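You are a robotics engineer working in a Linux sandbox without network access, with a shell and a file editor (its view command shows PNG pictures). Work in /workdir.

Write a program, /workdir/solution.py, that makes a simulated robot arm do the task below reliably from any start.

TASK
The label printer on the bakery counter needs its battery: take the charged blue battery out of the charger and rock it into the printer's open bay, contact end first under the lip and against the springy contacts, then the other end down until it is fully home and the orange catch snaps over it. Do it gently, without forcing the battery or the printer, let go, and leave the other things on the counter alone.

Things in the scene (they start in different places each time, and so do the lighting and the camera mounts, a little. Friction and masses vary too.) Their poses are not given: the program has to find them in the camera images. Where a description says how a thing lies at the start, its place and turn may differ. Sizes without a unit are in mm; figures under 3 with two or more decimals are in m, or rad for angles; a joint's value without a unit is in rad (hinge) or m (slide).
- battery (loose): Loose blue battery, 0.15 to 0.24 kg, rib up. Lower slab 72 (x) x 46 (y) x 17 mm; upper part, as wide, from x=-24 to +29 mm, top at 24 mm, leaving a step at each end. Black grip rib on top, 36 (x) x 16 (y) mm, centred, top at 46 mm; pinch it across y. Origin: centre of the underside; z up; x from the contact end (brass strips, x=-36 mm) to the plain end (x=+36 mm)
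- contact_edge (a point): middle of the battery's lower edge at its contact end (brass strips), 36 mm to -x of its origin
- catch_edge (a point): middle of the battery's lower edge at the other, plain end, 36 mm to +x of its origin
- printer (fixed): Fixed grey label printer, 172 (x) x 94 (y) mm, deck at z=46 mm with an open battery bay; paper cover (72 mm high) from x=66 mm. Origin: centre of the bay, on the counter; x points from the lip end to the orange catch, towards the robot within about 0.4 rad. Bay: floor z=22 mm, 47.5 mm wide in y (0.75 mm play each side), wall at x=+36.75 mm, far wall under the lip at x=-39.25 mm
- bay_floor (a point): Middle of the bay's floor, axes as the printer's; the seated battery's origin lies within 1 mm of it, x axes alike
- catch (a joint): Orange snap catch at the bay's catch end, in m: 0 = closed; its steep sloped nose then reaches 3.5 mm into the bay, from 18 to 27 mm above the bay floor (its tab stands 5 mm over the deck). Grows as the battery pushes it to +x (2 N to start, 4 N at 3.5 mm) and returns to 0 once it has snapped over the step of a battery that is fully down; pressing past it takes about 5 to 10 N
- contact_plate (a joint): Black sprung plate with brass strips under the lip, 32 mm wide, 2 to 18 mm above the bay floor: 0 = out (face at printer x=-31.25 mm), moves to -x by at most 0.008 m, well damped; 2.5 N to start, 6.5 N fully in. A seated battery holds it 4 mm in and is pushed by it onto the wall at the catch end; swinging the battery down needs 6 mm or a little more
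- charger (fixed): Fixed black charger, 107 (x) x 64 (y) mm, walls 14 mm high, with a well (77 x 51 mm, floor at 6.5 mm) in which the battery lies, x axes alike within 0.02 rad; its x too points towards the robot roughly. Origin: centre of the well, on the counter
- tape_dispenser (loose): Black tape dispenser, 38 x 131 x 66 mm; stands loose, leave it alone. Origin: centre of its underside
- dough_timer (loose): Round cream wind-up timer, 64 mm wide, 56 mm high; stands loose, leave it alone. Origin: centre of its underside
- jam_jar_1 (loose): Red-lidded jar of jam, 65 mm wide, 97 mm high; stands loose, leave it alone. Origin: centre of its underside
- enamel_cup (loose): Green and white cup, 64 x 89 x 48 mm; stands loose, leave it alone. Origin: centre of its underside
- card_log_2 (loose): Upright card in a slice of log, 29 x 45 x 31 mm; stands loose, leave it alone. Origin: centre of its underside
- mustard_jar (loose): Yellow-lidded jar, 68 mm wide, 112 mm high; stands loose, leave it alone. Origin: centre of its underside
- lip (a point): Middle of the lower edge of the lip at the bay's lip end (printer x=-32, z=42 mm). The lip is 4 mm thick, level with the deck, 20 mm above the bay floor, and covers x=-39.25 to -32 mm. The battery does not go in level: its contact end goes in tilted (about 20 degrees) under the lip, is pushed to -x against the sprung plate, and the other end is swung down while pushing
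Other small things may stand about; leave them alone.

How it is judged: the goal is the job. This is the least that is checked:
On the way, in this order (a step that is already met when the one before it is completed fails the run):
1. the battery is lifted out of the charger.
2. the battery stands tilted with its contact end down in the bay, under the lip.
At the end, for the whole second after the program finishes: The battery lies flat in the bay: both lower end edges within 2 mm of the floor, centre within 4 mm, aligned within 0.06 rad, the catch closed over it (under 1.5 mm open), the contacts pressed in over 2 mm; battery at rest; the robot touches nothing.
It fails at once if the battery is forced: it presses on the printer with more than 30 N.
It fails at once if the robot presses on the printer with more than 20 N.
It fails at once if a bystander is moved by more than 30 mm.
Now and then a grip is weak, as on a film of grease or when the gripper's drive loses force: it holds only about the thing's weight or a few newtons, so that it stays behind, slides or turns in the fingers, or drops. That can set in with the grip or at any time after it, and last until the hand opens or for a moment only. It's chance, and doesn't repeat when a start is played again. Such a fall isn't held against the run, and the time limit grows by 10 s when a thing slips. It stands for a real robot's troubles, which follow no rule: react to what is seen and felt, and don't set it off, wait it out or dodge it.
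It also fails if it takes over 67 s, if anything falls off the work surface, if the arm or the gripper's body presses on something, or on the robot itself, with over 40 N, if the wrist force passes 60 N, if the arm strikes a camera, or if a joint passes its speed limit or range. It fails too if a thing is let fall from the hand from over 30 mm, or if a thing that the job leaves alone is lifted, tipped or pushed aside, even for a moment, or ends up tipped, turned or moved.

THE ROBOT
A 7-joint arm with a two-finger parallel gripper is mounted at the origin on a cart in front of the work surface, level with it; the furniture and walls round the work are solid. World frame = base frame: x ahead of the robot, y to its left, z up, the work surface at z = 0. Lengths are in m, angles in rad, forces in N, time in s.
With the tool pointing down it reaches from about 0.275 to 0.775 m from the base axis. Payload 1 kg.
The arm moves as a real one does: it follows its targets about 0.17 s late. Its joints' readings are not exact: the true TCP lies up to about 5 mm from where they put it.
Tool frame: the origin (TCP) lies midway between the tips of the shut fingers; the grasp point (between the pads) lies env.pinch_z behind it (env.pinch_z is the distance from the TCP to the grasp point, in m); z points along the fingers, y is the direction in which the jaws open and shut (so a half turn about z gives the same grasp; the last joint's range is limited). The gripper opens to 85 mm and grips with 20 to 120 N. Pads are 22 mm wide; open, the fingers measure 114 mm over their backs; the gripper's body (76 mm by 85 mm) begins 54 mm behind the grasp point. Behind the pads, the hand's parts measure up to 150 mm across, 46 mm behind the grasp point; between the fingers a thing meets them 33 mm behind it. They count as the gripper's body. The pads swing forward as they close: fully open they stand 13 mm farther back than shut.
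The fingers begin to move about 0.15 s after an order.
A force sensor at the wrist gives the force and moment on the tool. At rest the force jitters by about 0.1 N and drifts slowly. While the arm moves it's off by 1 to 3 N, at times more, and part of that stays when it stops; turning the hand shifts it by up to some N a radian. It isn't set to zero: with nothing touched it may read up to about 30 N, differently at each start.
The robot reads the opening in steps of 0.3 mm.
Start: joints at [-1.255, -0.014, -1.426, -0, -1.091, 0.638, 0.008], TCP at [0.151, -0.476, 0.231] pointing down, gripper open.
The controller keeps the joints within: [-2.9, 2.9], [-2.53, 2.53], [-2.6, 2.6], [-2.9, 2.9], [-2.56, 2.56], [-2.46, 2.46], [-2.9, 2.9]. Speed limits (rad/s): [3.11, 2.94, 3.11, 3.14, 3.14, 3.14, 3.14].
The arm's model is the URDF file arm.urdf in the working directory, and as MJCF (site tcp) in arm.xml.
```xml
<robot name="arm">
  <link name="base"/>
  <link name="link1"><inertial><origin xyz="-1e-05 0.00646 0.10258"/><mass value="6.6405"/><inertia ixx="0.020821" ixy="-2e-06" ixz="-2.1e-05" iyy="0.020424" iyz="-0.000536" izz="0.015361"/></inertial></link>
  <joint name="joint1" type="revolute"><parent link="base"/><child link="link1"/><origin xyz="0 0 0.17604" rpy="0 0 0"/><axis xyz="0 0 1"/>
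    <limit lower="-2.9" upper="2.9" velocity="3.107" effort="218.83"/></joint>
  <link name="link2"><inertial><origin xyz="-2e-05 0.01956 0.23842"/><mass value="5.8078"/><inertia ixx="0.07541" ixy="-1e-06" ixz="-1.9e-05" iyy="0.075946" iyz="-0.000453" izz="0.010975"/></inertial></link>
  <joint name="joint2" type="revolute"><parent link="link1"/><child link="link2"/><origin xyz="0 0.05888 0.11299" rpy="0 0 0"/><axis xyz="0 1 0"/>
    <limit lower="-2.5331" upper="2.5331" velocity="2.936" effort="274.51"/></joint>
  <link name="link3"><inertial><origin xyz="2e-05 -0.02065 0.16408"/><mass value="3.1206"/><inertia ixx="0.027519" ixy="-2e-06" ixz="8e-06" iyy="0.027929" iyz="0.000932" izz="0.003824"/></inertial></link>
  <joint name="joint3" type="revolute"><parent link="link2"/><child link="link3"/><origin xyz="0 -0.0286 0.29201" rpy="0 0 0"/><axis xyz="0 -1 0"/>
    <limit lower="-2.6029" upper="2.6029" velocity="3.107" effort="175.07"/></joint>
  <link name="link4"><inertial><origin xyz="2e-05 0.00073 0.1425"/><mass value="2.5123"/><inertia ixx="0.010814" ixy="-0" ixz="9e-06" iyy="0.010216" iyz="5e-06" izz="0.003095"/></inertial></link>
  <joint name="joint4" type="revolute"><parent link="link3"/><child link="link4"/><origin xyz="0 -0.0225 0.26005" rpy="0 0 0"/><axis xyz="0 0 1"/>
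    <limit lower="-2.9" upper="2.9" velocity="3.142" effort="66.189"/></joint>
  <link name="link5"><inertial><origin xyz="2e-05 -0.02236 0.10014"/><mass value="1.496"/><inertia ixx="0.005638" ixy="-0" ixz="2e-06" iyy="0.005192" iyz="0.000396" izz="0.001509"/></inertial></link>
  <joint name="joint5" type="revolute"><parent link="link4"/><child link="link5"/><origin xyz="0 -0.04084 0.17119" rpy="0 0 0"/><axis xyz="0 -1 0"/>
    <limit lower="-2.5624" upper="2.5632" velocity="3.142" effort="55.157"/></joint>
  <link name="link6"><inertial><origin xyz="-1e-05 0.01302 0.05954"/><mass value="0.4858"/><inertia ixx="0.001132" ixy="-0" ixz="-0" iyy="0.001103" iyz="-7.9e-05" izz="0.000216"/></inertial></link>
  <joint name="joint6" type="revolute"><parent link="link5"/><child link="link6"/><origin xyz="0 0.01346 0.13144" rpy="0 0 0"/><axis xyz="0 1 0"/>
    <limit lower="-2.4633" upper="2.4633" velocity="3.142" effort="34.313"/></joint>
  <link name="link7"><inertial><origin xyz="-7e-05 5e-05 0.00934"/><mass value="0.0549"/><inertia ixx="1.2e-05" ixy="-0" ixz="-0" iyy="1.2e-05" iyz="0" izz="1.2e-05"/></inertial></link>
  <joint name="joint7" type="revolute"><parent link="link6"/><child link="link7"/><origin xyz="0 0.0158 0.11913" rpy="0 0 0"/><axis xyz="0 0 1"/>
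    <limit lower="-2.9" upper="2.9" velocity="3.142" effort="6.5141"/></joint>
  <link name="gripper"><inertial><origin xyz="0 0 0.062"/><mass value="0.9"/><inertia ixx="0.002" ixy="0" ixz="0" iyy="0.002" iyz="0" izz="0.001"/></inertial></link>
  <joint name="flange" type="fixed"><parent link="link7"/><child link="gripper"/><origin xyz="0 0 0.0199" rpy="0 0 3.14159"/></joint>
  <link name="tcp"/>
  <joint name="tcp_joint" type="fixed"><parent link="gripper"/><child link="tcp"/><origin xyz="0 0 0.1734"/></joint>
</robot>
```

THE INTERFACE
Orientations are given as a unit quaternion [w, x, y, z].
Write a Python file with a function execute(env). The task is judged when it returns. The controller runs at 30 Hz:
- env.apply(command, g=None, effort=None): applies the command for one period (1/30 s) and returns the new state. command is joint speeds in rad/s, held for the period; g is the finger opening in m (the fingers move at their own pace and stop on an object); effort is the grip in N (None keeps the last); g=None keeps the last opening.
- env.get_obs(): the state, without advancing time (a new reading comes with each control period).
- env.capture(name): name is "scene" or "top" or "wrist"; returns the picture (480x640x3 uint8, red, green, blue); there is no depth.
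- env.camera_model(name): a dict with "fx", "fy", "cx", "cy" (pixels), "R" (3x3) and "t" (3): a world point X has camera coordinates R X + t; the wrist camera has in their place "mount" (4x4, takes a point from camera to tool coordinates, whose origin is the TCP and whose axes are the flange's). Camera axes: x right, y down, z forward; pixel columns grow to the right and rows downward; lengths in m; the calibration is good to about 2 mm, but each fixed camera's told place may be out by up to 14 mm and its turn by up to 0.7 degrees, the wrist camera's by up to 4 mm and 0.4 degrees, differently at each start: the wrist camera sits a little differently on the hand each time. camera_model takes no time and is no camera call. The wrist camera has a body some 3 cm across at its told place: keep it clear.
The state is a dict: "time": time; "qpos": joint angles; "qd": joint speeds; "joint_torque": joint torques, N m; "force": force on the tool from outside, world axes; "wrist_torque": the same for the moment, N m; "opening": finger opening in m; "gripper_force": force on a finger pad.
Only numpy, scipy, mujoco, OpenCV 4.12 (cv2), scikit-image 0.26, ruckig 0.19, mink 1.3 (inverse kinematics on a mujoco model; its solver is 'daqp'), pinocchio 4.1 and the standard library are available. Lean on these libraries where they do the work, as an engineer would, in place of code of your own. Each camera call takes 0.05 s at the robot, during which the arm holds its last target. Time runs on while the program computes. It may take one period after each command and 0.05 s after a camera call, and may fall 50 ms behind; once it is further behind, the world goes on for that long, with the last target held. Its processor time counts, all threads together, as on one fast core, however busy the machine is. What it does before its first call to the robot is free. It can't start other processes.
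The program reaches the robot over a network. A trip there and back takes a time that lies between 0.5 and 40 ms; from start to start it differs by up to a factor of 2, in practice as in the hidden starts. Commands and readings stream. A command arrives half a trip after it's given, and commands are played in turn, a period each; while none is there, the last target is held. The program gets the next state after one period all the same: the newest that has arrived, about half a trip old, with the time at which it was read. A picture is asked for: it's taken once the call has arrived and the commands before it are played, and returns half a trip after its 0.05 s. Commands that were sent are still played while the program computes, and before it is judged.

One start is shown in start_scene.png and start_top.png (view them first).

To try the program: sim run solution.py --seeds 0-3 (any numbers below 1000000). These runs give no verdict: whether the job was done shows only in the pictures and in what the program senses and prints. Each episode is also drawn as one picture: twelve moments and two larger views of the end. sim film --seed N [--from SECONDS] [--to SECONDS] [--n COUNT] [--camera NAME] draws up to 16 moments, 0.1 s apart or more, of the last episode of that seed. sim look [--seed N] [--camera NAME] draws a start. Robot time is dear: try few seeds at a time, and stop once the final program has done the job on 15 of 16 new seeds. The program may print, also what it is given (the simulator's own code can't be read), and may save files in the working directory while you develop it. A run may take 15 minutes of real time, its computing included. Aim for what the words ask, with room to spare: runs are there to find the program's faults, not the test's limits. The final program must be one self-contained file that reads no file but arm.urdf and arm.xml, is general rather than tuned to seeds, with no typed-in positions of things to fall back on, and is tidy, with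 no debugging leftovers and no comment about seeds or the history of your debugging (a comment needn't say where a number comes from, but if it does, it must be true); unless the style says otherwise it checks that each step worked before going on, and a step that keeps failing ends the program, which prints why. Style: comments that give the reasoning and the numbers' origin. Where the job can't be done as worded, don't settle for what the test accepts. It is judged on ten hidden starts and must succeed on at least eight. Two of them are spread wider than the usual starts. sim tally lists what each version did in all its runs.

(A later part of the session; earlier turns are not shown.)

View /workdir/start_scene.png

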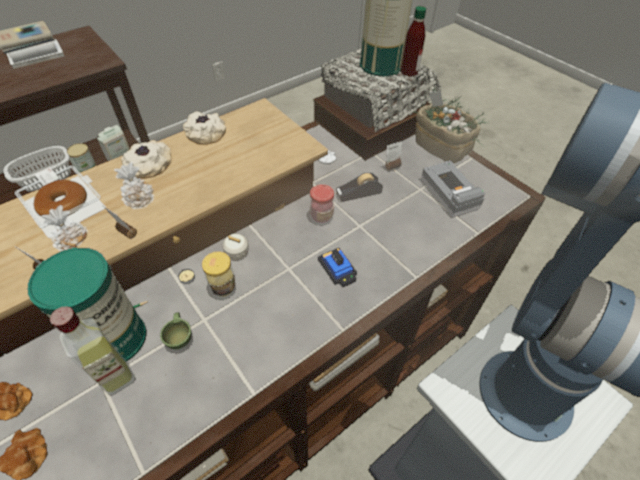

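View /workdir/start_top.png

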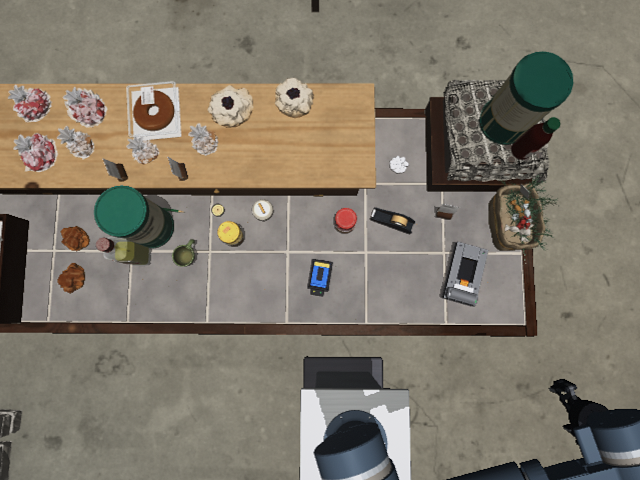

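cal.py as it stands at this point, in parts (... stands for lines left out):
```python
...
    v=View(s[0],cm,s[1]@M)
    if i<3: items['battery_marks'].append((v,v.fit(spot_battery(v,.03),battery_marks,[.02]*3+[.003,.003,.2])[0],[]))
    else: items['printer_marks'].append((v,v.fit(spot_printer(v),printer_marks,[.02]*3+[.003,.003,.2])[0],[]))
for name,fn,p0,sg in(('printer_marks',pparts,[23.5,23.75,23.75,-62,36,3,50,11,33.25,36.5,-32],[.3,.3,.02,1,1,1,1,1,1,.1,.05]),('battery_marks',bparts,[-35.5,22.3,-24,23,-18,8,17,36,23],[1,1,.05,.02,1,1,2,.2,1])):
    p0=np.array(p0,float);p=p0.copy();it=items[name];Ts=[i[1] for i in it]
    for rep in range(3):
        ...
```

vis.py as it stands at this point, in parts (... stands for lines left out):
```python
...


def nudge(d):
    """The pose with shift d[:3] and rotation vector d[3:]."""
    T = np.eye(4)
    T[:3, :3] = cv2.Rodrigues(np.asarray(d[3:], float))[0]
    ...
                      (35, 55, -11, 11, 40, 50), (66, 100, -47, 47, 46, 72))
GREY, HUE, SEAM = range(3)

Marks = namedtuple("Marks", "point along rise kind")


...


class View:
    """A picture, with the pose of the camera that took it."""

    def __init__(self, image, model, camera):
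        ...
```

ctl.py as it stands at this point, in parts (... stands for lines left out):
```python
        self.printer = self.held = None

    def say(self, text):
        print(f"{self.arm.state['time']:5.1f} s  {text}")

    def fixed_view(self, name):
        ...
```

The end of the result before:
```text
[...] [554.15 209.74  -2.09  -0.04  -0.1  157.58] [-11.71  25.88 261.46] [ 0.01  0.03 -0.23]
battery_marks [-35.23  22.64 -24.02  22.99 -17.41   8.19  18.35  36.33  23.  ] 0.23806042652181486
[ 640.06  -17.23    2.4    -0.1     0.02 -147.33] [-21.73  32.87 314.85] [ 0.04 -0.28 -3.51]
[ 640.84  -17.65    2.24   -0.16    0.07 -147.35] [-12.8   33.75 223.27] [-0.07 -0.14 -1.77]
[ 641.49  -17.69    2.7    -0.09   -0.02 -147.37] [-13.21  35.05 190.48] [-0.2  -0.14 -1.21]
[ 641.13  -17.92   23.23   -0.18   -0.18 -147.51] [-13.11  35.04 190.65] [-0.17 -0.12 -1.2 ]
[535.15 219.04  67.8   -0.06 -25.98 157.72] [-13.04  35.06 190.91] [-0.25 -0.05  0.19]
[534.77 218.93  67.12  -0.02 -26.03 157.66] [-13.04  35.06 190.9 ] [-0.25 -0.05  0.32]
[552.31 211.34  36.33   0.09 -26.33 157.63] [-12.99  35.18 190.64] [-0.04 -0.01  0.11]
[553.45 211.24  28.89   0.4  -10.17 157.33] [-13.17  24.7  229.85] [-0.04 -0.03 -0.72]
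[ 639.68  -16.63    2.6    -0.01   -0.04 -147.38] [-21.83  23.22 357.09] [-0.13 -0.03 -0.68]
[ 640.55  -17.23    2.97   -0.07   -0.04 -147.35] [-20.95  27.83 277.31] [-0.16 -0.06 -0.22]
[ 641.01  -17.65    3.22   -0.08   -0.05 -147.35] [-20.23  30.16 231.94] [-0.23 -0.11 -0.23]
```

```bash
cd /workdir; sed -i 's/\[23.5,23.75,23.75,-62,36,3,50,11,33.25,36.5,-32\],\[.3,.3,.02,1,1,1,1,1,1,.1,.05\]/[23.75,23.75,23.75,-62,36,3,50,11,33.25,36.75,-32],[.02,.5,.5,.05,.03,1,.1,1,1,.03,.1]/; s/\[-35.5,22.3,-24,23,-18,8,17,36,23\],\[1,1,.05,.02,1,1,2,.2,1\]/[-35.5,22.5,-24.5,23,-18,8,17,36,23],[.1,.02,.1,.2,.2,1,2,.1,1]/' cal.py; python cal.py
```

```text
printer_marks [ 23.75  24.18  23.82 -61.98  35.99   3.01  50.09  11.01  34.01  36.75 -32.18] 0.23753610463791788
[553.5  210.85  -2.99   0.09  -0.08 157.57] [ -8.42  40.09 311.52] [ 0.13 -0.   -0.98]
[553.47 210.92  -3.06   0.04  -0.08 157.47] [-12.74 -16.68 243.32] [ 0.27 -0.01 -0.48]
[553.7  211.    -2.53   0.02  -0.12 157.45] [-13.21 -16.55 241.96] [ 0.24  0.   -0.37]
[553.19 211.48  -2.48  -0.03  -0.04 157.59] [-13.95 -20.6  354.94] [ 0.52 -0.08 -1.8 ]
[553.54 210.81  -2.44  -0.02  -0.12 157.57] [-12.13 -18.38 282.14] [ 0.34 -0.04 -1.12]
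[553.5  211.16  -2.23  -0.1   -0.33 157.53] [-12.61 -15.37 249.35] [ 0.79 -0.11 -1.32]
[553.99 209.86  -3.08  -0.03  -0.07 157.58] [-11.76  26.02 262.46] [ 0.21 -0.02 -1.23]
battery_marks [-35.56  22.5  -24.44  22.89 -17.85   8.14  17.86  35.96  23.  ] 0.2248224927299864
[ 639.86  -17.46    3.57   -0.1     0.   -147.33] [-21.64  33.21 313.7 ] [ 0.32 -0.2  -2.34]
[ 640.62  -17.86    3.22   -0.16    0.07 -147.34] [-12.73  34.1  222.31] [ 0.23 -0.08 -0.79]
[ 641.28  -17.91    3.59   -0.09   -0.02 -147.37] [-13.13  35.39 189.61] [ 0.1  -0.07 -0.33]
[ 640.92  -18.13   24.09   -0.19   -0.18 -147.52] [-13.04  35.38 189.81] [ 0.13 -0.05 -0.35]
[535.22 218.94  68.7   -0.07 -25.98 157.72] [-12.97  35.4  190.07] [0.06 0.01 1.04]
[534.84 218.83  68.01  -0.02 -26.03 157.67] [-12.97  35.4  190.06] [0.05 0.02 1.17]
[552.31 211.27  37.13   0.09 -26.33 157.63] [-12.93  35.54 189.93] [0.28 0.05 0.84]
[553.3  211.24  29.88   0.4  -10.17 157.33] [-13.11  25.1  228.92] [0.27 0.04 0.24]
[ 639.45  -16.82    3.31   -0.01   -0.02 -147.38] [-21.8   23.56 356.41] [0.16 0.01 0.02]
[ 640.3   -17.42    3.47   -0.06   -0.01 -147.37] [-20.94  28.16 276.83] [ 0.14 -0.03  0.28]
[ 640.77  -17.85    3.61   -0.09    0.01 -147.36] [-20.21  30.49 231.56] [ 0.08 -0.07  0.16]
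```

```bash
cd /workdir; cat > solution.py <<'E'
"""Take the battery out of its charger and rock it into the label printer's bay.

The top camera gives rough places. The wrist camera then fits edge models of the battery and
the printer. The last fit has both in one picture, so the errors of the arm and of the camera
mount (some mm) cancel and the 0.75 mm of side play can be met. The battery goes in tilted, is
pushed against the contact plate and is swung down, yielding to force all the way. After a slip
it is put down or let be, found again and gripped anew.

Poses are 4x4 matrices in m. Shapes are in mm and come from the task's description, unless a
comment says that they were measured.
"""
import itertools
from collections import deque, namedtuple

import cv2
import mink
import mujoco
import numpy as np
import ruckig
from numpy.linalg import inv, norm
from scipy.ndimage import correlate1d
from scipy.spatial.transform import Rotation

MM = 1e-3
DEG = np.pi / 180
DT = 1 / 30


class Mishap(Exception):
    """A step went wrong in a way that a new grip may mend."""


class GiveUp(Exception):
    """The job cannot go on."""


# ---------------------------------------------------------------- geometry

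def pose(x=0.0, y=0.0, z=0.0, roll=0.0, pitch=0.0, yaw=0.0):
    T = np.eye(4)
    T[:3, :3] = Rotation.from_euler("xyz", [roll, pitch, yaw]).as_matrix()
    T[:3, 3] = x, y, z
    return T


def apply(T, points):
    return points @ T[:3, :3].T + T[:3, 3]


def raised(T, height):
    return pose(z=height) @ T


def nudge(d):
    """The pose with shift d[:3] and rotation vector d[3:]."""
    T = np.eye(4)
    T[:3, :3] = cv2.Rodrigues(d[3:])[0]
    T[:3, 3] = d[:3]
    return T


def gap(A, B):
    """Shift and rotation vector from A to B in A's axes: B = A @ nudge(gap(A, B))."""
    D = inv(A) @ B
    return np.r_[D[:3, 3], Rotation.from_matrix(D[:3, :3]).as_rotvec()]


def boxes(*rows):
    """Rows of (x0, x1, y0, y1, z0, z1) in mm -> array [box, axis, low or high] in m."""
    return np.array(rows, float).reshape(-1, 3, 2) * MM


def ray_hits(eye, points, solids):
    """Where the rays from the eye to the points enter each box: 1 = at the point, inf = a miss."""
    d = points - eye
    t = (solids - eye[:, None])[None] / np.where(d == 0, 1e-12, d)[:, None, :, None]
    near = np.minimum(t[..., 0], t[..., 1]).max(2)
    far = np.maximum(t[..., 0], t[..., 1]).min(2)
    return np.where((near <= far) & (far > 0), near, np.inf)


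# ---------------------------------------------------------------- what things look like

# A mark is a point on an edge, with the edge's direction, the side towards which the picture's
# value rises, and its kind: a step in brightness, a step in blueness, or a thin dark line.
Marks = namedtuple("Marks", "point along rise kind")
GREY, HUE, SEAM = range(3)


def line(a, b, rise, kind, step=2.0):
    a, b = np.array(a, float), np.array(b, float)
    n = max(2, round(norm(b - a) / step))
    points = a + np.outer((np.arange(n) + 0.5) / n, b - a)
    return Marks(points * MM, np.tile((b - a) / norm(b - a), (n, 1)), np.tile(rise, (n, 1)), np.full(n, kind))


def dark_disc(centre, radius, n=16):
    angle = np.arange(n) * 2 * np.pi / n
    out = np.c_[np.cos(angle), np.sin(angle), np.zeros(n)]
    return Marks((centre + radius * out) * MM, np.cross(out, [0, 0, 1]), out, np.full(n, GREY))


def join(*parts):
    return Marks(*map(np.concatenate, zip(*parts)))


def pick(marks, keep):
    return Marks(*(field[keep] for field in marks))


def mirrored(marks):
    """The marks and their mirror image in y."""
    flip = np.array([1, -1, 1])
    return join(marks, Marks(marks.point * flip, marks.along * flip, marks.rise * flip, marks.kind))


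def box_edges(solids):
    pairs = (pair for box in solids / MM for pair in itertools.combinations(itertools.product(*box), 2))
    return join(*(line(a, b, (0, 0, 0), HUE, 2.5) for a, b in pairs
                  if np.count_nonzero(np.subtract(a, b)) == 1 and norm(np.subtract(a, b)) > 1))


# Rounded edges show a few tenths of a mm off the stated sizes. Those offsets, the yellow patch,
# the screws, the seams, the catch's width and the fingers were measured in wrist pictures.
BATTERY_BOXES = boxes((-36, 36, -22.9, 22.9, 0, 17),             # slab
                      (-24, 29, -22.9, 22.9, 17, 24),            # upper part
                      (-17.85, 17.85, -8.15, 8.15, 24, 45),      # rib
                      (-35.5, -24.45, -22.5, 22.5, 17, 17.2))    # yellow patch on the contact end
BATTERY_BLUENESS = np.array([1, 1, 0, -1])
BATTERY_EDGES = box_edges(BATTERY_BOXES)
PRINTER_BOXES = boxes((-72, -32, -47, 47, 42, 46),               # lip and the deck before it
                      (-72, 100, 23.75, 47, 0, 46), (-72, 100, -47, -23.75, 0, 46),
                      (36.75, 100, -47, 47, 0, 46),              # walls
                      (35, 55, -11, 11, 40, 50),                 # catch
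                      (66, 100, -47, 47, 46, 72))                # paper cover
CATCH_NOSE = line((34, -9, 40), (34, 9, 40), (-1, 0, 0), HUE)
PRINTER_EDGES = join(
    line((-32.2, -19, 46), (-32.2, 19, 46), (-1, 0, 0), GREY, 1.5),          # lip
    line((36.75, -21, 22), (36.75, 21, 22), (1, 0, 0), GREY),                # floor, catch end
    mirrored(join(line((-30, 23.75, 22), (34, 23.75, 22), (0, 1, 0), GREY),  # floor, side
                  line((-30, 24.2, 46), (34, 24.2, 46), (0, 1, 0), GREY),    # rim of the bay
                  line((-70, 23.8, 46), (-34, 23.8, 46), (0, 1, 0), SEAM),
                  line((39, 11, 50.1), (49, 11, 50.1), (0, 1, 0), HUE),      # side of the catch
                  dark_disc((-62, 36, 46.3), 3), dark_disc((50, 36, 46.3), 3))))
# Outline of the black pads in the tool frame, fully open.
PAD_EDGES = mirrored(join(line((8, 42.75, -13), (-7, 42.75, -13), (0, 0, 1), GREY, 1),
                          line((-10.2, 42.75, -18), (-10.2, 42.75, -38), (-1, 0, 0), GREY, 1)))


def finger_boxes(opening):
    """What the fingers hide, in the tool frame; the pads draw back by up to 13 mm as they open."""
    y = opening / 2 / MM
    tip = 1 - 13 * (y / 42.75) ** 2
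    half = [(-12, 12, y - 1, y + 10, tip - 45, tip), (-15, 15, y - 1, y + 22, tip - 45, tip - 10),
            (-21, 21, y - 1, y + 50, tip - 80, tip - 38)]
    return boxes(*half, *((x0, x1, -y1, -y0, z0, z1) for x0, x1, y0, y1, z0, z1 in half))


# Each model gives the marks that an eye at a point in the thing's own frame can see.
def pad_marks(_eye):
    return PAD_EDGES


def printer_marks(eye):
    return pick(PRINTER_EDGES, ray_hits(eye, PRINTER_EDGES.point, PRINTER_BOXES).min(1) > 0.997)


def battery_marks(eye):
    """The edges that part two colours; rays cast on both sides of each tell which colours."""
    rays = BATTERY_EDGES.point - eye
    broadside = np.abs(np.sum(rays * BATTERY_EDGES.along, 1)) < 0.9 * norm(rays, axis=1)
    in_sight = ray_hits(eye, BATTERY_EDGES.point, BATTERY_BOXES + [1e-5, -1e-5]).min(1) > 0.9999
    edges = pick(BATTERY_EDGES, broadside & in_sight)
    across = np.cross(edges.along, edges.point - eye)
    across /= norm(across, axis=1, keepdims=True)

    def blueness(offset):
        t = ray_hits(eye, edges.point + across * offset * MM, BATTERY_BOXES)
        return np.where(np.isfinite(t.min(1)), BATTERY_BLUENESS[t.argmin(1)], 0)

    step = np.sign(blueness(0.05) - blueness(-0.05))
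    # Stripes thinner than the blur show no edge of their own.
    clean = (step != 0) & (step == np.sign(blueness(1.8) - blueness(-1.8)))
    return pick(edges._replace(rise=across * step[:, None]), clean)


# ---------------------------------------------------------------- vision

# Hue, saturation and value ranges (OpenCV's scales) that hold in light and in shadow.
BLUE = ((100, 130, 35), (122, 255, 255))
YELLOW = ((17, 70, 60), (34, 255, 255))
ORANGE = ((5, 120, 70), (21, 255, 255))
# Blur makes bright things look wider, and so nearer, unless the gamma is undone first. With
# 1.7 the held battery measured the same in light and in shadow.
LIGHT = (255 * np.linspace(0, 1, 256) ** 1.7).astype(np.float32)
GOOD_FIT = 0.55  # share of marks on an edge; a fit that is one step of the battery off has 0.35


def doubt(shift, roll, pitch, yaw):
    """How far a guess may be out, from mm and degrees."""
    return np.r_[np.full(3, shift * MM), np.array([roll, pitch, yaw]) * DEG]


class View:
    """A picture, with the pose of the camera that took it."""

    def __init__(self, image, lens, camera):
        self.image, self.camera = image, camera
        self.focal = np.array([lens["fx"], lens["fy"]])
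        self.centre = np.array([lens["cx"], lens["cy"]])
        grey_and_blueness = np.array([[1 / 3, 1 / 3, 1 / 3], [-0.5, -0.5, 1]], np.float32)
        self.planes = cv2.transform(cv2.LUT(image, LIGHT), grey_and_blueness)

    def pixels(self, T, points):
        X = apply(inv(self.camera) @ T, points)
        return X[..., :2] / X[..., 2:] * self.focal + self.centre

    def on_plane(self, uv, height):
        """Where the rays through the pixels meet the level plane at `height`, as (x, y)."""
        rays = np.c_[(uv - self.centre) / self.focal, np.ones(len(uv))] @ self.camera[:3, :3].T
        eye = self.camera[:3, 3]
        return eye[:2] + rays[:, :2] * (height - eye[2]) / rays[:, 2:]

    def sample(self, uv):
        return cv2.remap(self.planes, uv.astype(np.float32), None, cv2.INTER_LINEAR,
                         borderMode=cv2.BORDER_REPLICATE)

    def mask(self, colour):
        return cv2.inRange(cv2.cvtColor(self.image, cv2.COLOR_RGB2HSV), *colour)

    def blobs(self, colour, height, least, most):
        """Outlines, laid on the plane at `height`, of the patches in reach with an area (mm2) in range."""
        mask = cv2.morphologyEx(self.mask(colour), cv2.MORPH_CLOSE, np.ones((3, 3), np.uint8))
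        for outline in cv2.findContours(mask, cv2.RETR_EXTERNAL, cv2.CHAIN_APPROX_NONE)[0]:
            if len(outline) >= 8:
                rim = self.on_plane(outline[:, 0], height)
                area = cv2.contourArea(cv2.convexHull((rim / MM).astype(np.float32)))
                if least < area < most and rim[:, 0].mean() > 0 and 0.25 < norm(rim.mean(0)) < 0.85:
                    yield rim

    def visible(self, T, model, blockers):
        """The model's marks that are in the picture and behind none of the (pose, boxes) blockers."""
        marks = model((inv(T) @ self.camera)[:3, 3])
        uv = self.pixels(T, marks.point)
        keep = np.all((uv > 4) & (uv < np.array(self.image.shape[1::-1]) - 5), 1)
        for frame, solids in blockers:
            local = inv(frame)
            keep &= ray_hits(apply(local, self.camera[:3, 3]), apply(local @ T, marks.point), solids).min(1) > 1
        return pick(marks, keep)

    def find_edges(self, T, marks, reach):
        """Search `reach` pixels across each mark; returns whether found, the pixel and the direction searched."""
        uv = self.pixels(T, marks.point)
        along = self.pixels(T, marks.point + marks.along * 1e-4) - uv
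        along /= norm(along, axis=1, keepdims=True)
        normal = along[:, ::-1] * [1, -1]
        normal *= np.sign(np.sum((self.pixels(T, marks.point + marks.rise * 1e-4) - uv) * normal, 1))[:, None]
        s = np.arange(-reach - 3, reach + 3.1, 0.5)
        grid = uv[:, None] + normal[:, None] * s[:, None]
        strip = sum(self.sample(grid + along[:, None] * k) for k in (-1.5, -0.5, 0.5, 1.5)) / 4
        grey, kind = strip[..., 0], marks.kind[:, None]

        u = np.arange(-5, 6) * 0.5
        bell = np.exp(-u ** 2 / 1.3)
        slope = correlate1d(np.where(kind == HUE, strip[..., 1], grey), u * bell / np.sum(u ** 2 * bell))
        dip = correlate1d(grey, (u ** 2 - np.average(u ** 2, weights=bell)) * bell)
        response = np.where(kind == SEAM, dip, slope)
        # Relative to the local brightness, an edge in shadow counts as much as one in light.
        contrast = (response / (correlate1d(grey, bell / bell.sum()) + 5))[:, 6:-6]
        left, mid, right, s = response[:, 5:-7], response[:, 6:-6], response[:, 7:-5], s[6:-6]
        peak = (mid > left) & (mid >= right) & (contrast > np.where(kind == SEAM, 0.04, 0.06))
        score = np.where(peak, contrast * np.exp(-(s / reach) ** 2), 0)
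        best = np.arange(len(uv)), score.argmax(1)
        found = score[best] > 0
        bend = np.where(found, (left - 2 * mid + right)[best], 1)
        offset = s[best[1]] + 0.25 * (left - right)[best] / bend  # top of a parabola through the peak
        return found, uv + normal * offset[:, None], normal

    def fit(self, guess, model, sigma, blockers=(), reaches=(10, 5, 2.5, 1.5)):
        """Pose that lays the model on the picture's edges, and the share of marks within a pixel of one.

        Gauss-Newton steps, with the guess as a prior of width `sigma` and with weights that
        drop outliers, such as the edges of shadows, as the search narrows.
        """
        T, prior, share = guess, np.diag(sigma ** -2.0), 0.0
        for reach in reaches:
            marks = self.visible(T, model, blockers)
            if len(marks.point) < 12:
                return guess, 0.0
            found, edge, normal = self.find_edges(T, marks, reach)
            P, edge, normal = marks.point[found], edge[found], normal[found]
            for scale in reach * np.array([0.8, 0.5, 0.4, 0.35]):
                C = inv(self.camera) @ T
                X = apply(C, P)
                miss = np.sum((edge - self.pixels(T, P)) * normal, 1)
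                gain = normal * self.focal / X[:, 2:]
                J = np.c_[gain, -np.sum(gain * X[:, :2], 1) / X[:, 2]] @ C[:3, :3]
                J = np.c_[J, np.cross(P, J)]
                JW = J.T / (1 + (miss / scale) ** 2) ** 2
                T = T @ nudge(np.linalg.solve(JW @ J + prior, JW @ miss - prior @ gap(guess, T)))
            share = np.sum(np.abs(miss) < 1) / len(found)
        return T, share


def spot_battery(view, floor):
    """Rough, level pose of a blue patch with a yellow end that stands at height `floor`, or None."""
    top = floor + 24 * MM
    yellow = view.on_plane(np.argwhere(view.mask(YELLOW))[:, ::-1], top)
    best, most = None, 0
    for rim in view.blobs(BLUE, top, 1000, 6500):
        centre, _, angle = cv2.minAreaRect((rim / MM).astype(np.float32))
        for yaw in (angle + np.arange(0, 360, 90)) * DEG:
            T = pose(*np.multiply(centre, MM), floor, yaw=yaw)
            x, y = ((yellow - T[:2, 3]) @ T[:2, :2]).T
            end = x[(x > -48 * MM) & (x < -20 * MM) & (np.abs(y) < 22 * MM)]
            if len(end) > most:
                middle = (np.percentile(end, 5) + np.max((rim - T[:2, 3]) @ T[:2, 0])) / 2
                best, most = T @ pose(x=middle), len(end)
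    return best


def spot_printer(view):
    """Rough pose from an orange patch with a dark bay before it and a white label behind, or None."""
    def patch(xs, ys, z):
        return np.array(list(itertools.product(xs, ys, [z])), float) * MM

    bay = patch(range(-24, 25, 6), range(-20, 21, 5), 34)
    deck = np.r_[patch(range(-60, 31, 8), (-40, -33, -27, 27, 33, 40), 46), patch((-60, -50, -40), (-16, 0, 16), 46)]
    label = patch((56, 60), range(-24, 25, 6), 57)
    best, top = None, 0.5
    for rim in view.blobs(ORANGE, 49 * MM, 120, 1000):
        catch = (rim.min(0) + rim.max(0)) / 2
        # The printer's x axis points roughly at the robot; the orange's middle is at x = 43 mm.
        yaws = np.arctan2(-catch[1], -catch[0]) + np.arange(-75, 76, 1.5) * DEG
        poses = [pose(*(catch - 43 * MM * np.array([np.cos(a), np.sin(a)])), yaw=a) for a in yaws]
        dark, grey, white = (np.log(view.sample(view.pixels(np.eye(4), np.array([apply(T, p) for T in poses])))[..., 0] + 3).mean(1)
                             for p in (bay, deck, label))
        score = np.where(white > grey - 0.5, grey - dark + 0.3 * (white - grey), 0)
        if score.max() > top:
            best, top = poses[score.argmax()], score.max()
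    return best


# ---------------------------------------------------------------- the arm

LAG = 6  # periods from a target to the reading that shows it: 0.17 s and the network
# A joint that reverses sticks until its servo's integrator has undone the dry friction, which
# throws the hand over 1 mm off its path. Friction / integral gain (rad s) was estimated from
# the joint torques; these are about three quarters of it, so that no joint is kicked loose.
FRICTION = np.array([0.42, 0.7, 0.72, 0.5, 0.45, 0.48, 0.28]) * 1e-3
SERVO_TIME = 0.17  # proportional gain / integral gain, from the same torques


def profile(start, end, speed, acceleration):
    """A straight, jerk-limited path from rest to rest, one sample per period."""
    n = len(start)
    plan, trajectory = ruckig.InputParameter(n), ruckig.Trajectory(n)
    plan.current_position, plan.target_position = list(start), list(end)
    plan.max_velocity, plan.max_acceleration = speed, acceleration
    plan.max_jerk = [8 * a for a in acceleration]
    plan.synchronization = ruckig.Synchronization.Phase
    ruckig.Ruckig(n).calculate(plan, trajectory)
    times = np.minimum(np.arange(DT, trajectory.duration + DT, DT), trajectory.duration)
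    return [np.array(trajectory.at_time(t)[0]) for t in times]


class Arm:
    """Streams TCP targets as joint speeds and keeps the latest readings."""

    def __init__(self, env):
        model = mujoco.MjModel.from_xml_path("arm.xml")
        self.solver, self.reader = mink.Configuration(model), mink.Configuration(model)
        self.reach = mink.FrameTask("tcp", "site", position_cost=1.0, orientation_cost=0.3)
        self.posture = mink.PostureTask(model, cost=[0, 1e-3, 1e-3, 1e-3, 1e-3, 1e-3, 0])
        self.limits = [mink.ConfigurationLimit(model, min_distance_from_limits=0.03)]
        self.env, self.state = env, env.get_obs()
        self.home = np.array(self.state["qpos"])
        self.posture.set_target(self.home)
        self.q, self.sent = self.home.copy(), self.home.copy()  # joint targets without and with the friction pulse
        self.target = self.forward(self.q)
        self.heading, self.wound = np.zeros(7), np.zeros(7)
        self.forces, self.zero = deque([np.array(self.state["force"])], 6), np.zeros(3)
        self.opening = self.effort = None

    def forward(self, q):
        self.reader.update(np.asarray(q))
        return self.reader.get_transform_frame_to_world("tcp", "site").as_matrix()

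    def tcp(self):
        return self.forward(self.state["qpos"])

    def solve(self, T, q, rounds):
        self.solver.update(q)
        self.reach.set_target(mink.SE3.from_matrix(T))
        for _ in range(rounds):
            v = mink.solve_ik(self.solver, [self.reach, self.posture], DT, "daqp", 1e-8, limits=self.limits)
            self.solver.integrate_inplace(v / max(1, np.abs(v).max() * DT / 0.2), DT)
        return self.solver.q.copy()

    def send(self, q):
        # On a reversal, add the fading pulse that a PI servo turns into a step of torque.
        self.heading = np.clip(self.heading + (q - self.q) / 1e-4, -1, 1)
        pulse = (self.heading * FRICTION - self.wound) / SERVO_TIME
        self.wound += pulse * DT
        speed = (q + pulse - self.sent) / DT
        speed /= max(1, np.abs(speed).max() / 2.2)  # the lowest speed limit is 2.94 rad/s
        self.q, self.sent = q, self.sent + speed * DT
        self.state = self.env.apply(speed, self.opening, self.effort)
        self.forces.append(np.array(self.state["force"]))

    def step(self, T):
        self.target = T
        self.send(self.solve(T, self.q, 2))

    def wait(self, seconds):
        for _ in range(round(seconds / DT)):
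            self.send(self.q)

    def settle(self):
        self.wait(0.3)
        for _ in range(15):
            if np.abs(self.state["qd"]).max() < 0.012:
                break
            self.wait(DT)

    def tare(self):
        self.zero = np.mean(self.forces, 0)

    def force(self):
        return np.mean(list(self.forces)[-2:], 0) - self.zero

    def travel(self, T):
        """Joint move, for the free air above the things on the counter."""
        # Solving from a neutral wrist turns the last joint the way that stays within its range.
        neutral = np.r_[np.arctan2(T[1, 3], T[0, 3]), self.home[1:6], 0]
        goal = self.solve(T, neutral, 30)
        miss = gap(self.forward(goal), T)
        if norm(miss[:3]) > 2 * MM or norm(miss[3:]) > 2 * DEG:
            raise GiveUp(f"the arm cannot turn the hand as needed at {T[:3, 3].round(3)}")
        for q in profile(self.q, goal, [1.1] * 6 + [1.8], [1.8] * 6 + [3.5]):
            self.send(q)
        self.target = T

    def move(self, T, speed, stop=None):
        """Straight move. If stop() turns true it ends where the hand is and returns False."""
        A = self.target
        d = gap(A, T)
        length = max(norm(d[:3]), 0.15 * norm(d[3:]), 1e-6)
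        for s in profile([0], [length], [speed], [0.5]):
            self.step(A @ nudge(d * s[0] / length))
            if stop and stop():
                self.step(self.tcp())
                return False
        return True


class Yielding:
    """Leads a point of the hand along targets, giving way to forces beyond what is allowed.

    The servos integrate, so against a wall even 0.5 mm of error builds up tens of newtons.
    The target is therefore drawn to where the wall holds the point, and eased off a little more.
    """
    EASE = np.array([0.12, 0.08, 0.05]) * MM  # per N; under half of the arm's own compliance
    MOST = 2.5 * MM  # more than any error of the fits: beyond it something else is wrong

    def __init__(self, arm, axes, point):
        self.arm, self.axes, self.point = arm, axes, point
        self.past = deque([apply(arm.target, point)] * LAG, LAG)
        self.give = np.zeros(3)

    def force(self):
        return self.arm.force() @ self.axes

    def step(self, T, low, high):
        force = self.force()
        excess = force - np.clip(force, low, high)
        held_back = (apply(self.arm.tcp(), self.point) - self.past[0]) @ self.axes - self.give
        self.give += DT * (8 * held_back * (excess * held_back > 0) + 1.5 * self.EASE * excess)
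        self.give = np.clip(self.give, -self.MOST, self.MOST)
        self.past.append(apply(T, self.point))
        self.arm.step(pose(*self.axes @ (self.give + self.EASE * excess)) @ T)


# ---------------------------------------------------------------- the job

CONTACT_EDGE, CATCH_EDGE = np.array([-36 * MM, 0, 0]), np.array([36 * MM, 0, 0])
CHARGER_FLOOR, BAY_FLOOR, DECK = 6.5 * MM, 22 * MM, 46 * MM
# The TCP in the battery's frame. The camera is over the contact end, and the hand leans 15
# degrees the other way, so that it stays near upright when the battery is tilted and the camera
# high over what stands behind the printer. The pads' lowest corners clear the battery by 2.5 mm.
GRASP = pose(-2 * MM, 0, 29.5 * MM, pitch=195 * DEG)
GRIP = 70  # N; the catch twists the rib between the pads with up to 10 N at 36 mm
AJAR, WIDE = 0.042, 0.085
CARRY_HEIGHT = 0.135  # of the battery's underside; the tallest jar is 112 mm
GRIPS = 5


def in_bay(x, z, tilt):
    """Battery pose in the printer's frame: contact edge at x and z mm over the floor, tilt in degrees."""
    return pose(x * MM, 0, BAY_FLOOR + z * MM, pitch=-tilt * DEG) @ pose(*-CONTACT_EDGE)


def bay_place(B):
    """The contact edge's x, y and z and the tilt, as in_bay takes them."""
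    return (*(apply(B, CONTACT_EDGE) - [0, 0, BAY_FLOOR]) / MM, np.arcsin(B[2, 0]) / DEG)


def pushed(tilt, deeper=0.0):
    """The battery pressing the plate in, with its contact edge just off the floor.

    The top of the contact end leads. The slab's 74 mm diagonal clears the catch-end wall once
    that corner is at x = -37.25, and the plate stops at -39.25. Below 10 degrees less is needed.
    """
    corner = np.interp(tilt, [2, 10], [-36.6, -38.5]) - deeper
    return in_bay(corner + 17 * np.sin(tilt * DEG), 0.3, tilt)


# One straight line leads in, so that no joint reverses at the bay's mouth. At 27 degrees the
# contact end passes the lip and the underside passes the catch, each by 2 mm. The line ends just
# below the floor, so that the contact edge finds it by touch.
HOVER, LANDED = in_bay(-10.3, 38, 27), in_bay(-23.8, -0.4, 27)
PUSH_TILT = 24


def entry(height):
    """The point of that line at which the contact edge is `height` mm over the floor."""
    return HOVER @ nudge(gap(HOVER, LANDED) * (38 - height) / 38.4)


class Job:
    def __init__(self, env):
        self.env, self.arm = env, Arm(env)
        self.lens = env.camera_model("wrist")
        self.mount = np.array(self.lens["mount"])
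        self.printer = None  # pose of the printer
        self.charger = None  # pose that the battery had in the charger
        self.held = None  # pose of the battery in the tool frame, while it is gripped

    def say(self, text):
        print(f"{self.arm.state['time']:5.1f} s  {text}")

    # ------------------------------------------------------------ looking

    def fixed_view(self, name):
        lens = self.env.camera_model(name)
        world = np.eye(4)
        world[:3, :3], world[:3, 3] = lens["R"], lens["t"]
        return View(self.env.capture(name), lens, inv(world))

    def look(self):
        self.arm.settle()
        image = self.env.capture("wrist")
        self.arm.wait(DT)  # brings the joint readings of the picture's moment
        return View(image, self.lens, self.arm.tcp() @ self.mount)

    def fingers(self):
        return self.arm.tcp(), finger_boxes(self.arm.state["opening"])

    def battery_blockers(self):
        return [self.fingers(), (self.printer, PRINTER_BOXES)]

    def calibrate(self, view):
        """Correct the wrist camera's told place from where it sees the open pads."""
        tcp = self.arm.tcp()
        seen, share = view.fit(tcp, pad_marks, doubt(5, 0.01, 0.01, 0.01), reaches=(22, 10, 4, 2))
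        if share < 0.7 or norm(gap(tcp, seen)[:3]) > 9 * MM:
            return False
        self.mount = inv(seen) @ tcp @ self.mount
        view.camera = tcp @ self.mount
        return True

    def find_printer(self, rough):
        """Fit the printer from above. A second height gives other shadows and backgrounds."""
        calibrated = False
        for height in (0.14, 0.17, 0.20):
            self.arm.travel(raised(rough @ GRASP, height))
            view = self.look()
            calibrated = calibrated or self.calibrate(view)
            guess = spot_printer(view)
            if guess is not None:
                rough = guess
                fits = [view.fit(guess @ pose(x=43 * MM, yaw=turn * DEG) @ pose(x=-43 * MM), printer_marks,
                                 doubt(8, 0.5, 0.5, 4), [self.fingers()]) for turn in (0, -3, 3)]
                self.printer, share = max(fits, key=lambda fit: fit[1])
                if calibrated and share > GOOD_FIT:
                    return
        raise GiveUp("the wrist camera cannot make out " + ("the printer" if calibrated else "the fingers"))

    def refit_printer(self, view, battery):
        seen, share = view.fit(self.printer, printer_marks, doubt(3, 0.3, 0.3, 1),
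                               [self.fingers(), (battery, BATTERY_BOXES + [-MM, MM])], (7, 4, 2.5, 1.5))
        if share > 0.4:  # a shadow over the deck wipes out the rim and the seams
            self.printer = seen
        return share > 0.4

    def fit_battery(self, view, guesses, level):
        """Best fit to the battery, or None. Unless it is known to be level, tilted guesses are tried too."""
        sigma = doubt(12, 0.3, 0.3, 5) if level else doubt(12, 12, 12, 8)
        tilts = [(0, 0)] if level else [(0, 0), (0, -22), (0, 18), (18, 0), (-18, 0)]
        best, most = None, GOOD_FIT
        for (roll, pitch), guess in itertools.product(tilts, guesses):
            guess = guess @ pose(z=24 * MM, roll=roll * DEG, pitch=pitch * DEG) @ pose(z=-24 * MM)
            seen, share = view.fit(guess, battery_marks, sigma, self.battery_blockers(), (12, 8, 5, 2.5, 1.5))
            if share > most:
                best, most = seen, share
            if most > 0.85:
                break
        return best

    def spot_anywhere(self):
        """Rough pose of the battery from any camera; the arm may hide it from some."""
        for name in ("wrist", "top", "scene"):
            rough = spot_battery(self.look() if name == "wrist" else self.fixed_view(name), CHARGER_FLOOR)
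            if rough is not None:
                return rough
        return None

    def find_battery(self, rough, level=False):
        """Go over the battery and fit it. `rough` is where it should be, or None."""
        arm = self.arm
        for _ in range(3):
            self.rise()
            if rough is None:
                rough = self.spot_anywhere()
            if rough is None:
                arm.travel(arm.forward(arm.home))
                rough = self.spot_anywhere()
            if rough is None:
                break
            yaw = np.arctan2(rough[1, 0], rough[0, 0])
            arm.travel(pose(*rough[:2, 3], CARRY_HEIGHT, yaw=yaw) @ GRASP)
            view = self.look()
            spots = [spot_battery(view, floor) for floor in ([CHARGER_FLOOR] if level else [CHARGER_FLOOR, DECK])]
            spots = [spot for spot in spots if spot is not None]
            battery = self.fit_battery(view, spots, level)
            if battery is not None:
                return battery
            rough = spots[0] if spots else None
        raise GiveUp("the battery is not to be seen lying rib up")

    # ------------------------------------------------------------ gripping and carrying

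    def dropped(self):
        return self.arm.state["opening"] < 0.010  # the rib is 16 mm wide

    def battery(self):
        return self.arm.tcp() @ self.held

    def hand_for(self, B):
        """The TCP pose that puts the held battery at B in the printer's frame."""
        return self.printer @ B @ inv(self.held)

    def rise(self):
        climb = CARRY_HEIGHT + GRASP[2, 3] - self.arm.target[2, 3]
        if climb > 5 * MM:
            self.arm.move(raised(self.arm.target, climb), 0.2)

    def grip(self, battery, level):
        arm = self.arm
        arm.opening, arm.effort = AJAR, GRIP
        sigma = doubt(4, 0.3, 0.3, 2) if level else doubt(4, 4, 4, 2)
        arm.move(battery @ pose(z=35 * MM) @ GRASP, 0.15)
        battery, share = self.look().fit(battery, battery_marks, sigma, self.battery_blockers())
        if share < GOOD_FIT:
            raise Mishap("the battery is not where it was seen")
        arm.tare()
        if not arm.move(battery @ GRASP, 0.05, lambda: norm(arm.force()) > 7):
            raise Mishap("the fingers met something on the way to the rib")
        arm.wait(0.2)
        # The pads swing forward as they close and would press the battery down.
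        arm.opening = 0.0
        hand = Yielding(arm, battery[:3, :3], np.zeros(3))
        for _ in range(round(0.7 / DT)):
            hand.step(battery @ GRASP, -3, 3)
        if self.dropped() or arm.state["opening"] > 0.019:
            raise Mishap("the fingers did not close on the rib")
        if arm.state["gripper_force"] < GRIP / 2:
            raise Mishap("the grip is weak")
        self.held = inv(arm.tcp()) @ battery
        return battery

    def slip(self, view):
        """How far the battery's ends have moved in the fingers (inf if it is lost); updates self.held."""
        if self.dropped():
            return np.inf
        before, blockers = self.battery(), self.battery_blockers()
        # So little of it shows that its pitch is better kept from before, unless it has changed.
        seen, share = view.fit(before, battery_marks, doubt(3, 0.3, 0.3, 1), blockers, (6, 3, 1.5))
        if share < 0.75 or norm(gap(before, seen)[:3]) > 1.5 * MM:
            for pitch in (0, -10, 10, -22, 22):
                guess = before @ pose(z=38 * MM, pitch=pitch * DEG) @ pose(z=-38 * MM)
                turned, more = view.fit(guess, battery_marks, doubt(8, 0.5, 8, 1), blockers, (24, 12, 6, 3, 1.5))
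                if more > share + 0.05:
                    seen, share = turned, more
        if share < GOOD_FIT:
            return np.inf
        self.held = inv(self.arm.tcp()) @ seen
        return max(norm(apply(seen, end) - apply(before, end)) for end in (CONTACT_EDGE, CATCH_EDGE))

    def set_down(self, hand):
        """Lower the hand to this pose, or until the battery touches."""
        arm = self.arm
        arm.move(raised(hand, min(25 * MM, arm.target[2, 3] - hand[2, 3])), 0.12, self.dropped)
        arm.settle()
        arm.tare()
        arm.move(hand, 0.015, lambda: self.dropped() or norm(arm.force()) > 4)

    def lift(self, battery):
        """Lift 15 mm, which clears the charger's walls, and see that the battery has come along."""
        arm = self.arm
        start = arm.target
        if not arm.move(raised(start, 15 * MM), 0.04, lambda: norm(arm.force()) > 14):
            raise Mishap("the battery is caught")
        if self.slip(self.look()) > 3 * MM:
            if not self.dropped():
                self.set_down(raised(start, min(15 * MM, 15 * MM + battery[2, 3] - self.battery()[2, 3] * 1.0) if False else 0))
            raise Mishap("the battery slipped as it was lifted")

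    def put_back(self, why):
        """Return a badly held battery to the charger: the one place that is known to be free."""
        if not self.dropped():
            self.rise()
            hand = self.charger @ inv(self.held)
            self.arm.travel(raised(hand, CARRY_HEIGHT - CHARGER_FLOOR))
            self.set_down(raised(hand, -MM))
        raise Mishap(why)

    def hover(self):
        """Bring the battery over the bay, and measure both in one picture."""
        arm = self.arm
        for _ in range(4):
            arm.move(self.hand_for(HOVER), 0.1, self.dropped)
            view = self.look()
            self.check_carried(view)
            if self.refit_printer(view, self.battery()):
                error = gap(self.printer @ HOVER, self.battery())
                if norm(error[:3]) < 2.5 * MM and norm(error[3:]) < 1 * DEG:
                    arm.tare()
                    return
        self.put_back("the battery cannot be lined up with the bay")

    def check_carried(self, view):
        """A battery that has moved a little can go on; one that hangs low or askew cannot."""
        lost = self.slip(view) == np.inf
        off = gap(inv(GRASP), self.held)
        if lost or norm(gap(GRASP, inv(self.held))[:3]) > 6 * MM or norm(off[3:]) > 8 * DEG:
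            self.put_back("the battery slipped on the way")

    def carry(self):
        self.rise()
        if not self.dropped():
            self.arm.travel(self.hand_for(raised(entry(60), CARRY_HEIGHT - BAY_FLOOR - 60 * MM)))
        self.check_carried(self.look())

    def let_go(self):
        arm = self.arm
        self.held = None
        arm.opening = AJAR
        arm.step(arm.tcp())
        arm.wait(0.5)
        arm.move(raised(arm.target, 45 * MM), 0.12)
        arm.opening = WIDE

    # ------------------------------------------------------------ rocking it in

    def feed(self, hand, waypoints, speed, low, high, stop):
        """Lead the battery through poses in the printer's frame, its faster end at `speed` mm/s.

        Forces outside low..high (N, printer axes) are yielded to. Returns False, holding
        still, as soon as stop(force) is true or the battery is gone.
        """
        ends = np.array([CONTACT_EDGE, CATCH_EDGE])
        marks = np.cumsum([0] + [norm(apply(A, ends) - apply(B, ends), axis=1).max() + 1e-6
                                 for A, B in itertools.pairwise(waypoints)])
        speeds = np.broadcast_to(speed, len(waypoints)) * MM
        s = 0.0
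        while s < marks[-1]:
            s = min(s + np.interp(s, marks, speeds) * DT, marks[-1])
            i = np.searchsorted(marks, s)
            A, B = waypoints[i - 1:i + 1]
            hand.step(self.hand_for(A @ nudge(gap(A, B) * (s - marks[i - 1]) / (marks[i] - marks[i - 1]))), low, high)
            if self.dropped() or stop(hand.force()) or norm(hand.force()) > 20:
                self.arm.step(self.arm.tcp())
                return False
        return True

    def here(self):
        return inv(self.printer) @ self.arm.target @ self.held

    def yielding(self):
        return Yielding(self.arm, self.printer[:3, :3], apply(self.held, CONTACT_EDGE))

    def check_in_bay(self):
        if self.slip(self.look()) > 2 * MM:
            raise Mishap("the battery slipped in the bay")

    def enter(self):
        """Lower the contact end to the bay's floor. If it lands on the rim, back off and measure again."""
        for side in (0, 0, 0.7, -0.7):
            self.hover()
            hand, aside = self.yielding(), pose(y=side * MM)
            line_in = [self.here()] + [aside @ entry(z) for z in (30, 26, 21, 17, 6, 2)]
            if self.feed(hand, line_in, [6, 14, 6, 6, 18, 18, 6], (-3, -2, -99), (3, 2, 99), lambda f: f[2] > 4.5):
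                self.feed(hand, [line_in[-1], LANDED], 3.5, (-3, -2, -3), (10, 2, 2.5), lambda f: False)
                return hand
            self.say("the battery met the printer too early")
            self.check_in_bay()
            self.arm.move(self.hand_for(entry(45)), 0.04)
        self.put_back("the contact end does not go into the bay")

    def rock(self, hand, start):
        """From the pose `start`, push the contact end under the lip and swing the other end down."""
        for deeper in (0, 0.8):
            tilt = min(PUSH_TILT, bay_place(start)[3] + 3)
            if not self.feed(hand, [start, pushed(tilt, deeper)], [7, 4], (-3, -2.5, -3), (10, 2.5, 3.5), lambda f: False):
                raise Mishap("the contact end does not go under the lip")
            for _ in range(LAG):
                hand.step(self.hand_for(pushed(tilt, deeper)), (-3, -2.5, -3), (10, 2.5, 3.5))
            self.check_in_bay()
            # The catch takes up to 10 N, so upward forces are no longer yielded to.
            low, high = (0, -2.5, -4), (11, 2.5, 99)
            tilts = np.linspace(tilt, min(tilt, 3), 22)
            speeds = np.interp(tilts, [3, 6, 15, 17.5, 21, 23], [5, 12, 12, 6, 6, 10])
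            if self.feed(hand, [pushed(t, deeper) for t in tilts], speeds, low, high, lambda f: f[2] > 14):
                # Swing on, past level if need be, until the catch end is felt on the floor.
                home = min(max(hand.force()[2], 0) + 4, 14)
                self.feed(hand, [pushed(t, deeper) for t in (tilts[-1], 1, -3)], [5, 3, 3], low, high, lambda f: f[2] > home)
                return
            self.check_in_bay()
            start = pose(*-hand.give) @ self.here()
            self.say("the catch end was held up on its way down")
        raise Mishap("the catch end does not go down")

    def inside(self, battery):
        """Whether the contact end is down in the bay."""
        x, y, z, _ = bay_place(inv(self.printer) @ battery)
        return -42 < x < -8 and abs(y) < 3 and z < 5 and battery[:3, 0] @ self.printer[:3, 0] > 0.8

    def seated(self, view, battery):
        """Whether the battery lies flat and the catch has closed, which it does only within 1 mm of the floor."""
        if not self.inside(battery) or not self.refit_printer(view, battery):
            return False
        x, _, z, tilt = bay_place(inv(self.printer) @ battery)
        found, edge, _ = view.find_edges(self.printer, CATCH_NOSE, 12)
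        if found.sum() < 4:
            return False
        nose = np.c_[view.on_plane(edge[found], apply(self.printer, CATCH_NOSE.point)[0, 2]), np.zeros(found.sum())]
        opening = np.median(apply(inv(self.printer), nose)[:, 0]) - CATCH_NOSE.point[0, 0]
        self.say(f"contact edge at x = {x:.1f} mm, {z:.1f} mm up, tilt {tilt:.1f} deg, catch {opening / MM:.1f} mm open")
        return abs(x + 35.25) < 2.5 and abs(z) < 3 and abs(tilt) < 3.5 and opening < 1.5 * MM

    # ------------------------------------------------------------ the whole of it

    def attempt(self, battery, level):
        battery = self.grip(battery, level)
        if self.charger is None:
            self.charger = battery
        if self.inside(battery):
            self.slip(self.look())
            self.rock(self.yielding(), self.here())
        else:
            self.lift(battery)
            self.carry()
            self.rock(self.enter(), LANDED)

    def run(self):
        top = self.fixed_view("top")
        battery, printer = spot_battery(top, CHARGER_FLOOR), spot_printer(top)
        if printer is None:
            printer = spot_printer(self.fixed_view("scene"))
        if printer is None:
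            raise GiveUp("the printer is not to be seen")
        self.find_printer(printer)
        battery = self.find_battery(battery, level=True)
        for count in range(GRIPS):
            try:
                self.attempt(battery, level=count == 0)
            except Mishap as mishap:
                self.say(mishap)
            if self.held is not None:
                battery = self.battery()
            self.let_go()
            self.arm.wait(0.2)
            view = self.look()
            spot = spot_battery(view, battery[2, 3])
            found = self.fit_battery(view, [battery] + ([] if spot is None else [spot]), False)
            if found is not None and self.seated(view, found):
                self.say("the battery is in and the catch is closed")
                return
            battery = self.find_battery(None) if found is None else found
        raise GiveUp(f"the battery is not in after {GRIPS} grips")


def execute(env):
    job = Job(env)
    try:
        job.run()
    except GiveUp as why:
        job.say(f"giving up: {why}")
E
cat > loc.py <<'E'
"""Rough offline model: PI servos with dry friction, battery on a stiff spring mount, bay with plate and catch."""
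import numpy as np,mujoco,sys
import solution as S
from solution import *
np.set_printoptions(precision=1,suppress=True,linewidth=200)
def q4(T): return ' '.join(map(str,Rotation.from_matrix(T[:3,:3]).as_quat(scalar_first=True)))
def at(T): return f'pos="{" ".join(map(str,T[:3,3]))}" quat="{q4(T)}"'
def bx(x0,x1,y0,y1,z0,z1,e=''): return f'<geom type="box" pos="{(x0+x1)/2e3} {(y0+y1)/2e3} {(z0+z1)/2e3}" size="{(x1-x0)/2e3} {(y1-y0)/2e3} {(z1-z0)/2e3}" {e}/>'
class Env:
    def __init__(s,P,H,rng,q0):
        B='contype="1" conaffinity="0"';W='contype="0" conaffinity="1"';mu=rng.uniform(.3,.7)
        x=open('arm.xml').read().replace('<worldbody>',f'<option timestep="0.0005" integrator="implicitfast" gravity="0 0 0" cone="elliptic"/><default><geom solref="0.004 1" friction="{mu}"/></default><worldbody>')
        J=''.join(f'<joint type="slide" axis="{a}" stiffness="{k}" damping="100"/>' for a,k in(('1 0 0',5e4),('0 1 0',3e4),('0 0 1',8e4)))+''.join(f'<joint axis="{a}" pos="0 0 .038" stiffness="{k}" damping=".1" armature=".0002"/>' for a,k in(('1 0 0',40),('0 1 0',60),('0 0 1',30)))
        x=x.replace('<site name="tcp" pos="0 0 0.1734"/>',f'<site name="tcp" pos="0 0 0.1734"/><body name="bat" {at(pose(z=.1734)@H)}>{J}{bx(-36,36,-23,23,0,17,B+" mass=\".15\"")}{bx(-24,29,-23,23,17,24,B+" mass=\".05\"")}</body>')
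        pr=''.join(bx(*r,W) for r in[(-72,100,-47,47,0,22),(-72,-39.25,-47,47,0,46),(-45,-32,-47,47,42,46),(-72,100,23.75,47,0,46),(-72,100,-47,-23.75,0,46),(36.75,100,-47,47,0,46)])
        pr+=f'<body><joint type="slide" axis="-1 0 0" range="0 .008" stiffness="500" springref="-.005" damping="100" frictionloss="1" solreflimit=".004 1"/>{bx(-41,-31.25,-16,16,24,40,W+" mass=\".03\"")}</body>'
        pr+=f'<body><joint type="slide" axis="1 0 0" range="0 .006" stiffness="571" springref="-.0035" damping="10" solreflimit=".004 1"/><geom type="mesh" mesh="c" {W} mass=".02"/></body>'
        v=' '.join(f'{a/1e3} {y/1e3} {b/1e3}' for a,b in[(33.25,40),(37,49),(38.5,51),(50,51),(50,40)] for y in(-11,11))
        x=x.replace('</worldbody>',f'<body {at(P)}>{pr}</body></worldbody><asset><mesh name="c" vertex="{v}"/></asset>')
        s.m=mujoco.MjModel.from_xml_string(x);s.d=mujoco.MjData(s.m);s.P=P;s.rng=rng
        s.Ki=np.array([14,16,10,3.6,2.8,2.2,.87])*1e3;s.Kp=s.Ki*rng.uniform(.14,.2);s.F=np.array([7.5,16,10,2.8,1.9,1.35,.33])*rng.uniform(.8,1.2,7)
        s.d.qpos[:7]=q0;mujoco.mj_forward(s.m,s.d);s.Kd=2*np.sqrt(s.Kp*s.m.dof_M0[:7])*.8
        s.c=q0.copy();s.r1=q0.copy();s.r2=q0.copy();s.z=np.zeros(7);s.I=np.zeros(7);s.buf=deque([q0.copy()]*int(rng.uniform(.07,.1)/.0005));s.fs=np.zeros(3);s.sum=0;s.peak=0;s.bias=np.zeros(3);s.log=[];s.f6=np.zeros(6)
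        s.bat=s.m.body('bat').id
    def camera_model(s,n): return dict(mount=np.eye(4))
    def true(s):
        T=np.eye(4);T[:3,:3]=s.d.xmat[s.bat].reshape(3,3);T[:3,3]=s.d.xpos[s.bat];return inv(s.P)@T
    def get_obs(s): return dict(time=s.d.time,qpos=s.d.qpos[:7]+s.rng.normal(0,3e-5,7),qd=s.d.qvel[:7].copy(),force=s.fs+s.bias+s.rng.normal(0,.2,3),opening=.014,gripper_force=70)
    def apply(s,v,g=None,e=None):
        h=.0005;d=s.d
        for i in range(67):
            s.c=s.c+v/30/67;s.buf.append(s.c);r=s.buf.popleft();s.r1+=(r-s.r1)*h/.045;rd=(s.r1-s.r2)/.045;s.r2+=rd*h
            q,qd=d.qpos[:7],d.qvel[:7];e=s.r2-q;s.I+=s.Ki*e*h
            s.z=np.clip(s.z+qd*h/6e-5,-1,1)
            d.qfrc_applied[:7]=s.Kp*e+s.I+s.Kd*(rd-qd)-s.F*s.z-s.F*np.clip(qd/.01,-.3,.3)*(abs(s.z)<1)
            mujoco.mj_step(s.m,d)
        f=np.zeros(3);tot=0
        for i in range(d.ncon):
            c=d.contact[i];mujoco.mj_contactForce(s.m,d,i,s.f6);f+=c.frame.reshape(3,3).T@s.f6[:3]*(1 if s.m.geom_bodyid[c.geom2]==s.bat else -1);tot+=s.f6[0]
        s.fs=.3*s.fs+.7*f;s.peak=max(s.peak,norm(s.fs));s.sum=max(s.sum,tot);s.bias+=s.rng.normal(0,.04,3)
        s.log.append((d.time,np.array(bay_place(s.true())),s.fs@s.P[:3,:3],d.qpos[-2:]*1e3,tot))
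        return s.get_obs()
def trial(seed,verbose=False,scale=1):
    rng=np.random.default_rng(seed);x,y=rng.uniform(.47,.6),rng.uniform(-.32,.25)
    P=pose(x,y,yaw=np.pi+rng.uniform(-.4,.4));err=rng.uniform(-1,1,6)*[.8e-3,.35e-3,1.2e-3,.003,.008,.004]*scale
    H=inv(GRASP);He=H@pose(*CONTACT_EDGE)@pose(pitch=27*DEG)@nudge(-err)@pose(pitch=-27*DEG)@pose(*-CONTACT_EDGE)
    class E0:
        def get_obs(s): return dict(qpos=np.array([-1.255,-.014,-1.426,0,-1.091,.638,.008]),force=np.zeros(3))
    a=Arm(E0());T=P@entry(70)@inv(He);q0=a.solve(T,np.r_[np.arctan2(y,x),a.home[1:6],0],40)
    env=Env(P,H,rng,q0);j=Job(env);j.arm.home=a.home;j.arm.posture.set_target(a.home);j.printer=P;j.held=He
    j.look=lambda:(j.arm.settle(),j.arm.wait(.1));j.slip=lambda v:0;j.refit_printer=lambda *a:True;msgs=[];j.say=lambda t:msgs.append(str(t))
    try: j.rock(j.enter(),LANDED)
    except Exception as e: msgs.append(repr(e))
    j.arm.wait(.35)
    pl=np.array([l[1] for l in env.log]);k=(pl[:,2]<27)&(pl[:,2]>20)
    if verbose:
        for l in env.log[::3]: print('%.2f'%l[0],l[1],l[2],l[3],'%.1f'%l[4])
    l=env.log[-1];return f'{seed} err{err[:3]*1e3} t {l[0]:.1f} peak {env.peak:.1f} sum {env.sum:.1f} mouth dy {np.abs(pl[k,1]-err[1]*1e3).max():.2f} end{l[1]} rear {l[1][2]+72*np.sin(l[1][3]*DEG):.1f} pl/catch{l[3]} {msgs}'
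if __name__=='__main__':
    if sys.argv[1]=='v': print(trial(int(sys.argv[2]),True,float(sys.argv[3])))
    else:
        from multiprocessing import Pool
        for r in Pool(4).starmap(trial,[(i,False,float(sys.argv[2])) for i in range(int(sys.argv[1]))]): print(r)
E
export OMP_NUM_THREADS=1; time python loc.py 16 1; python loc.py v 0 1
```

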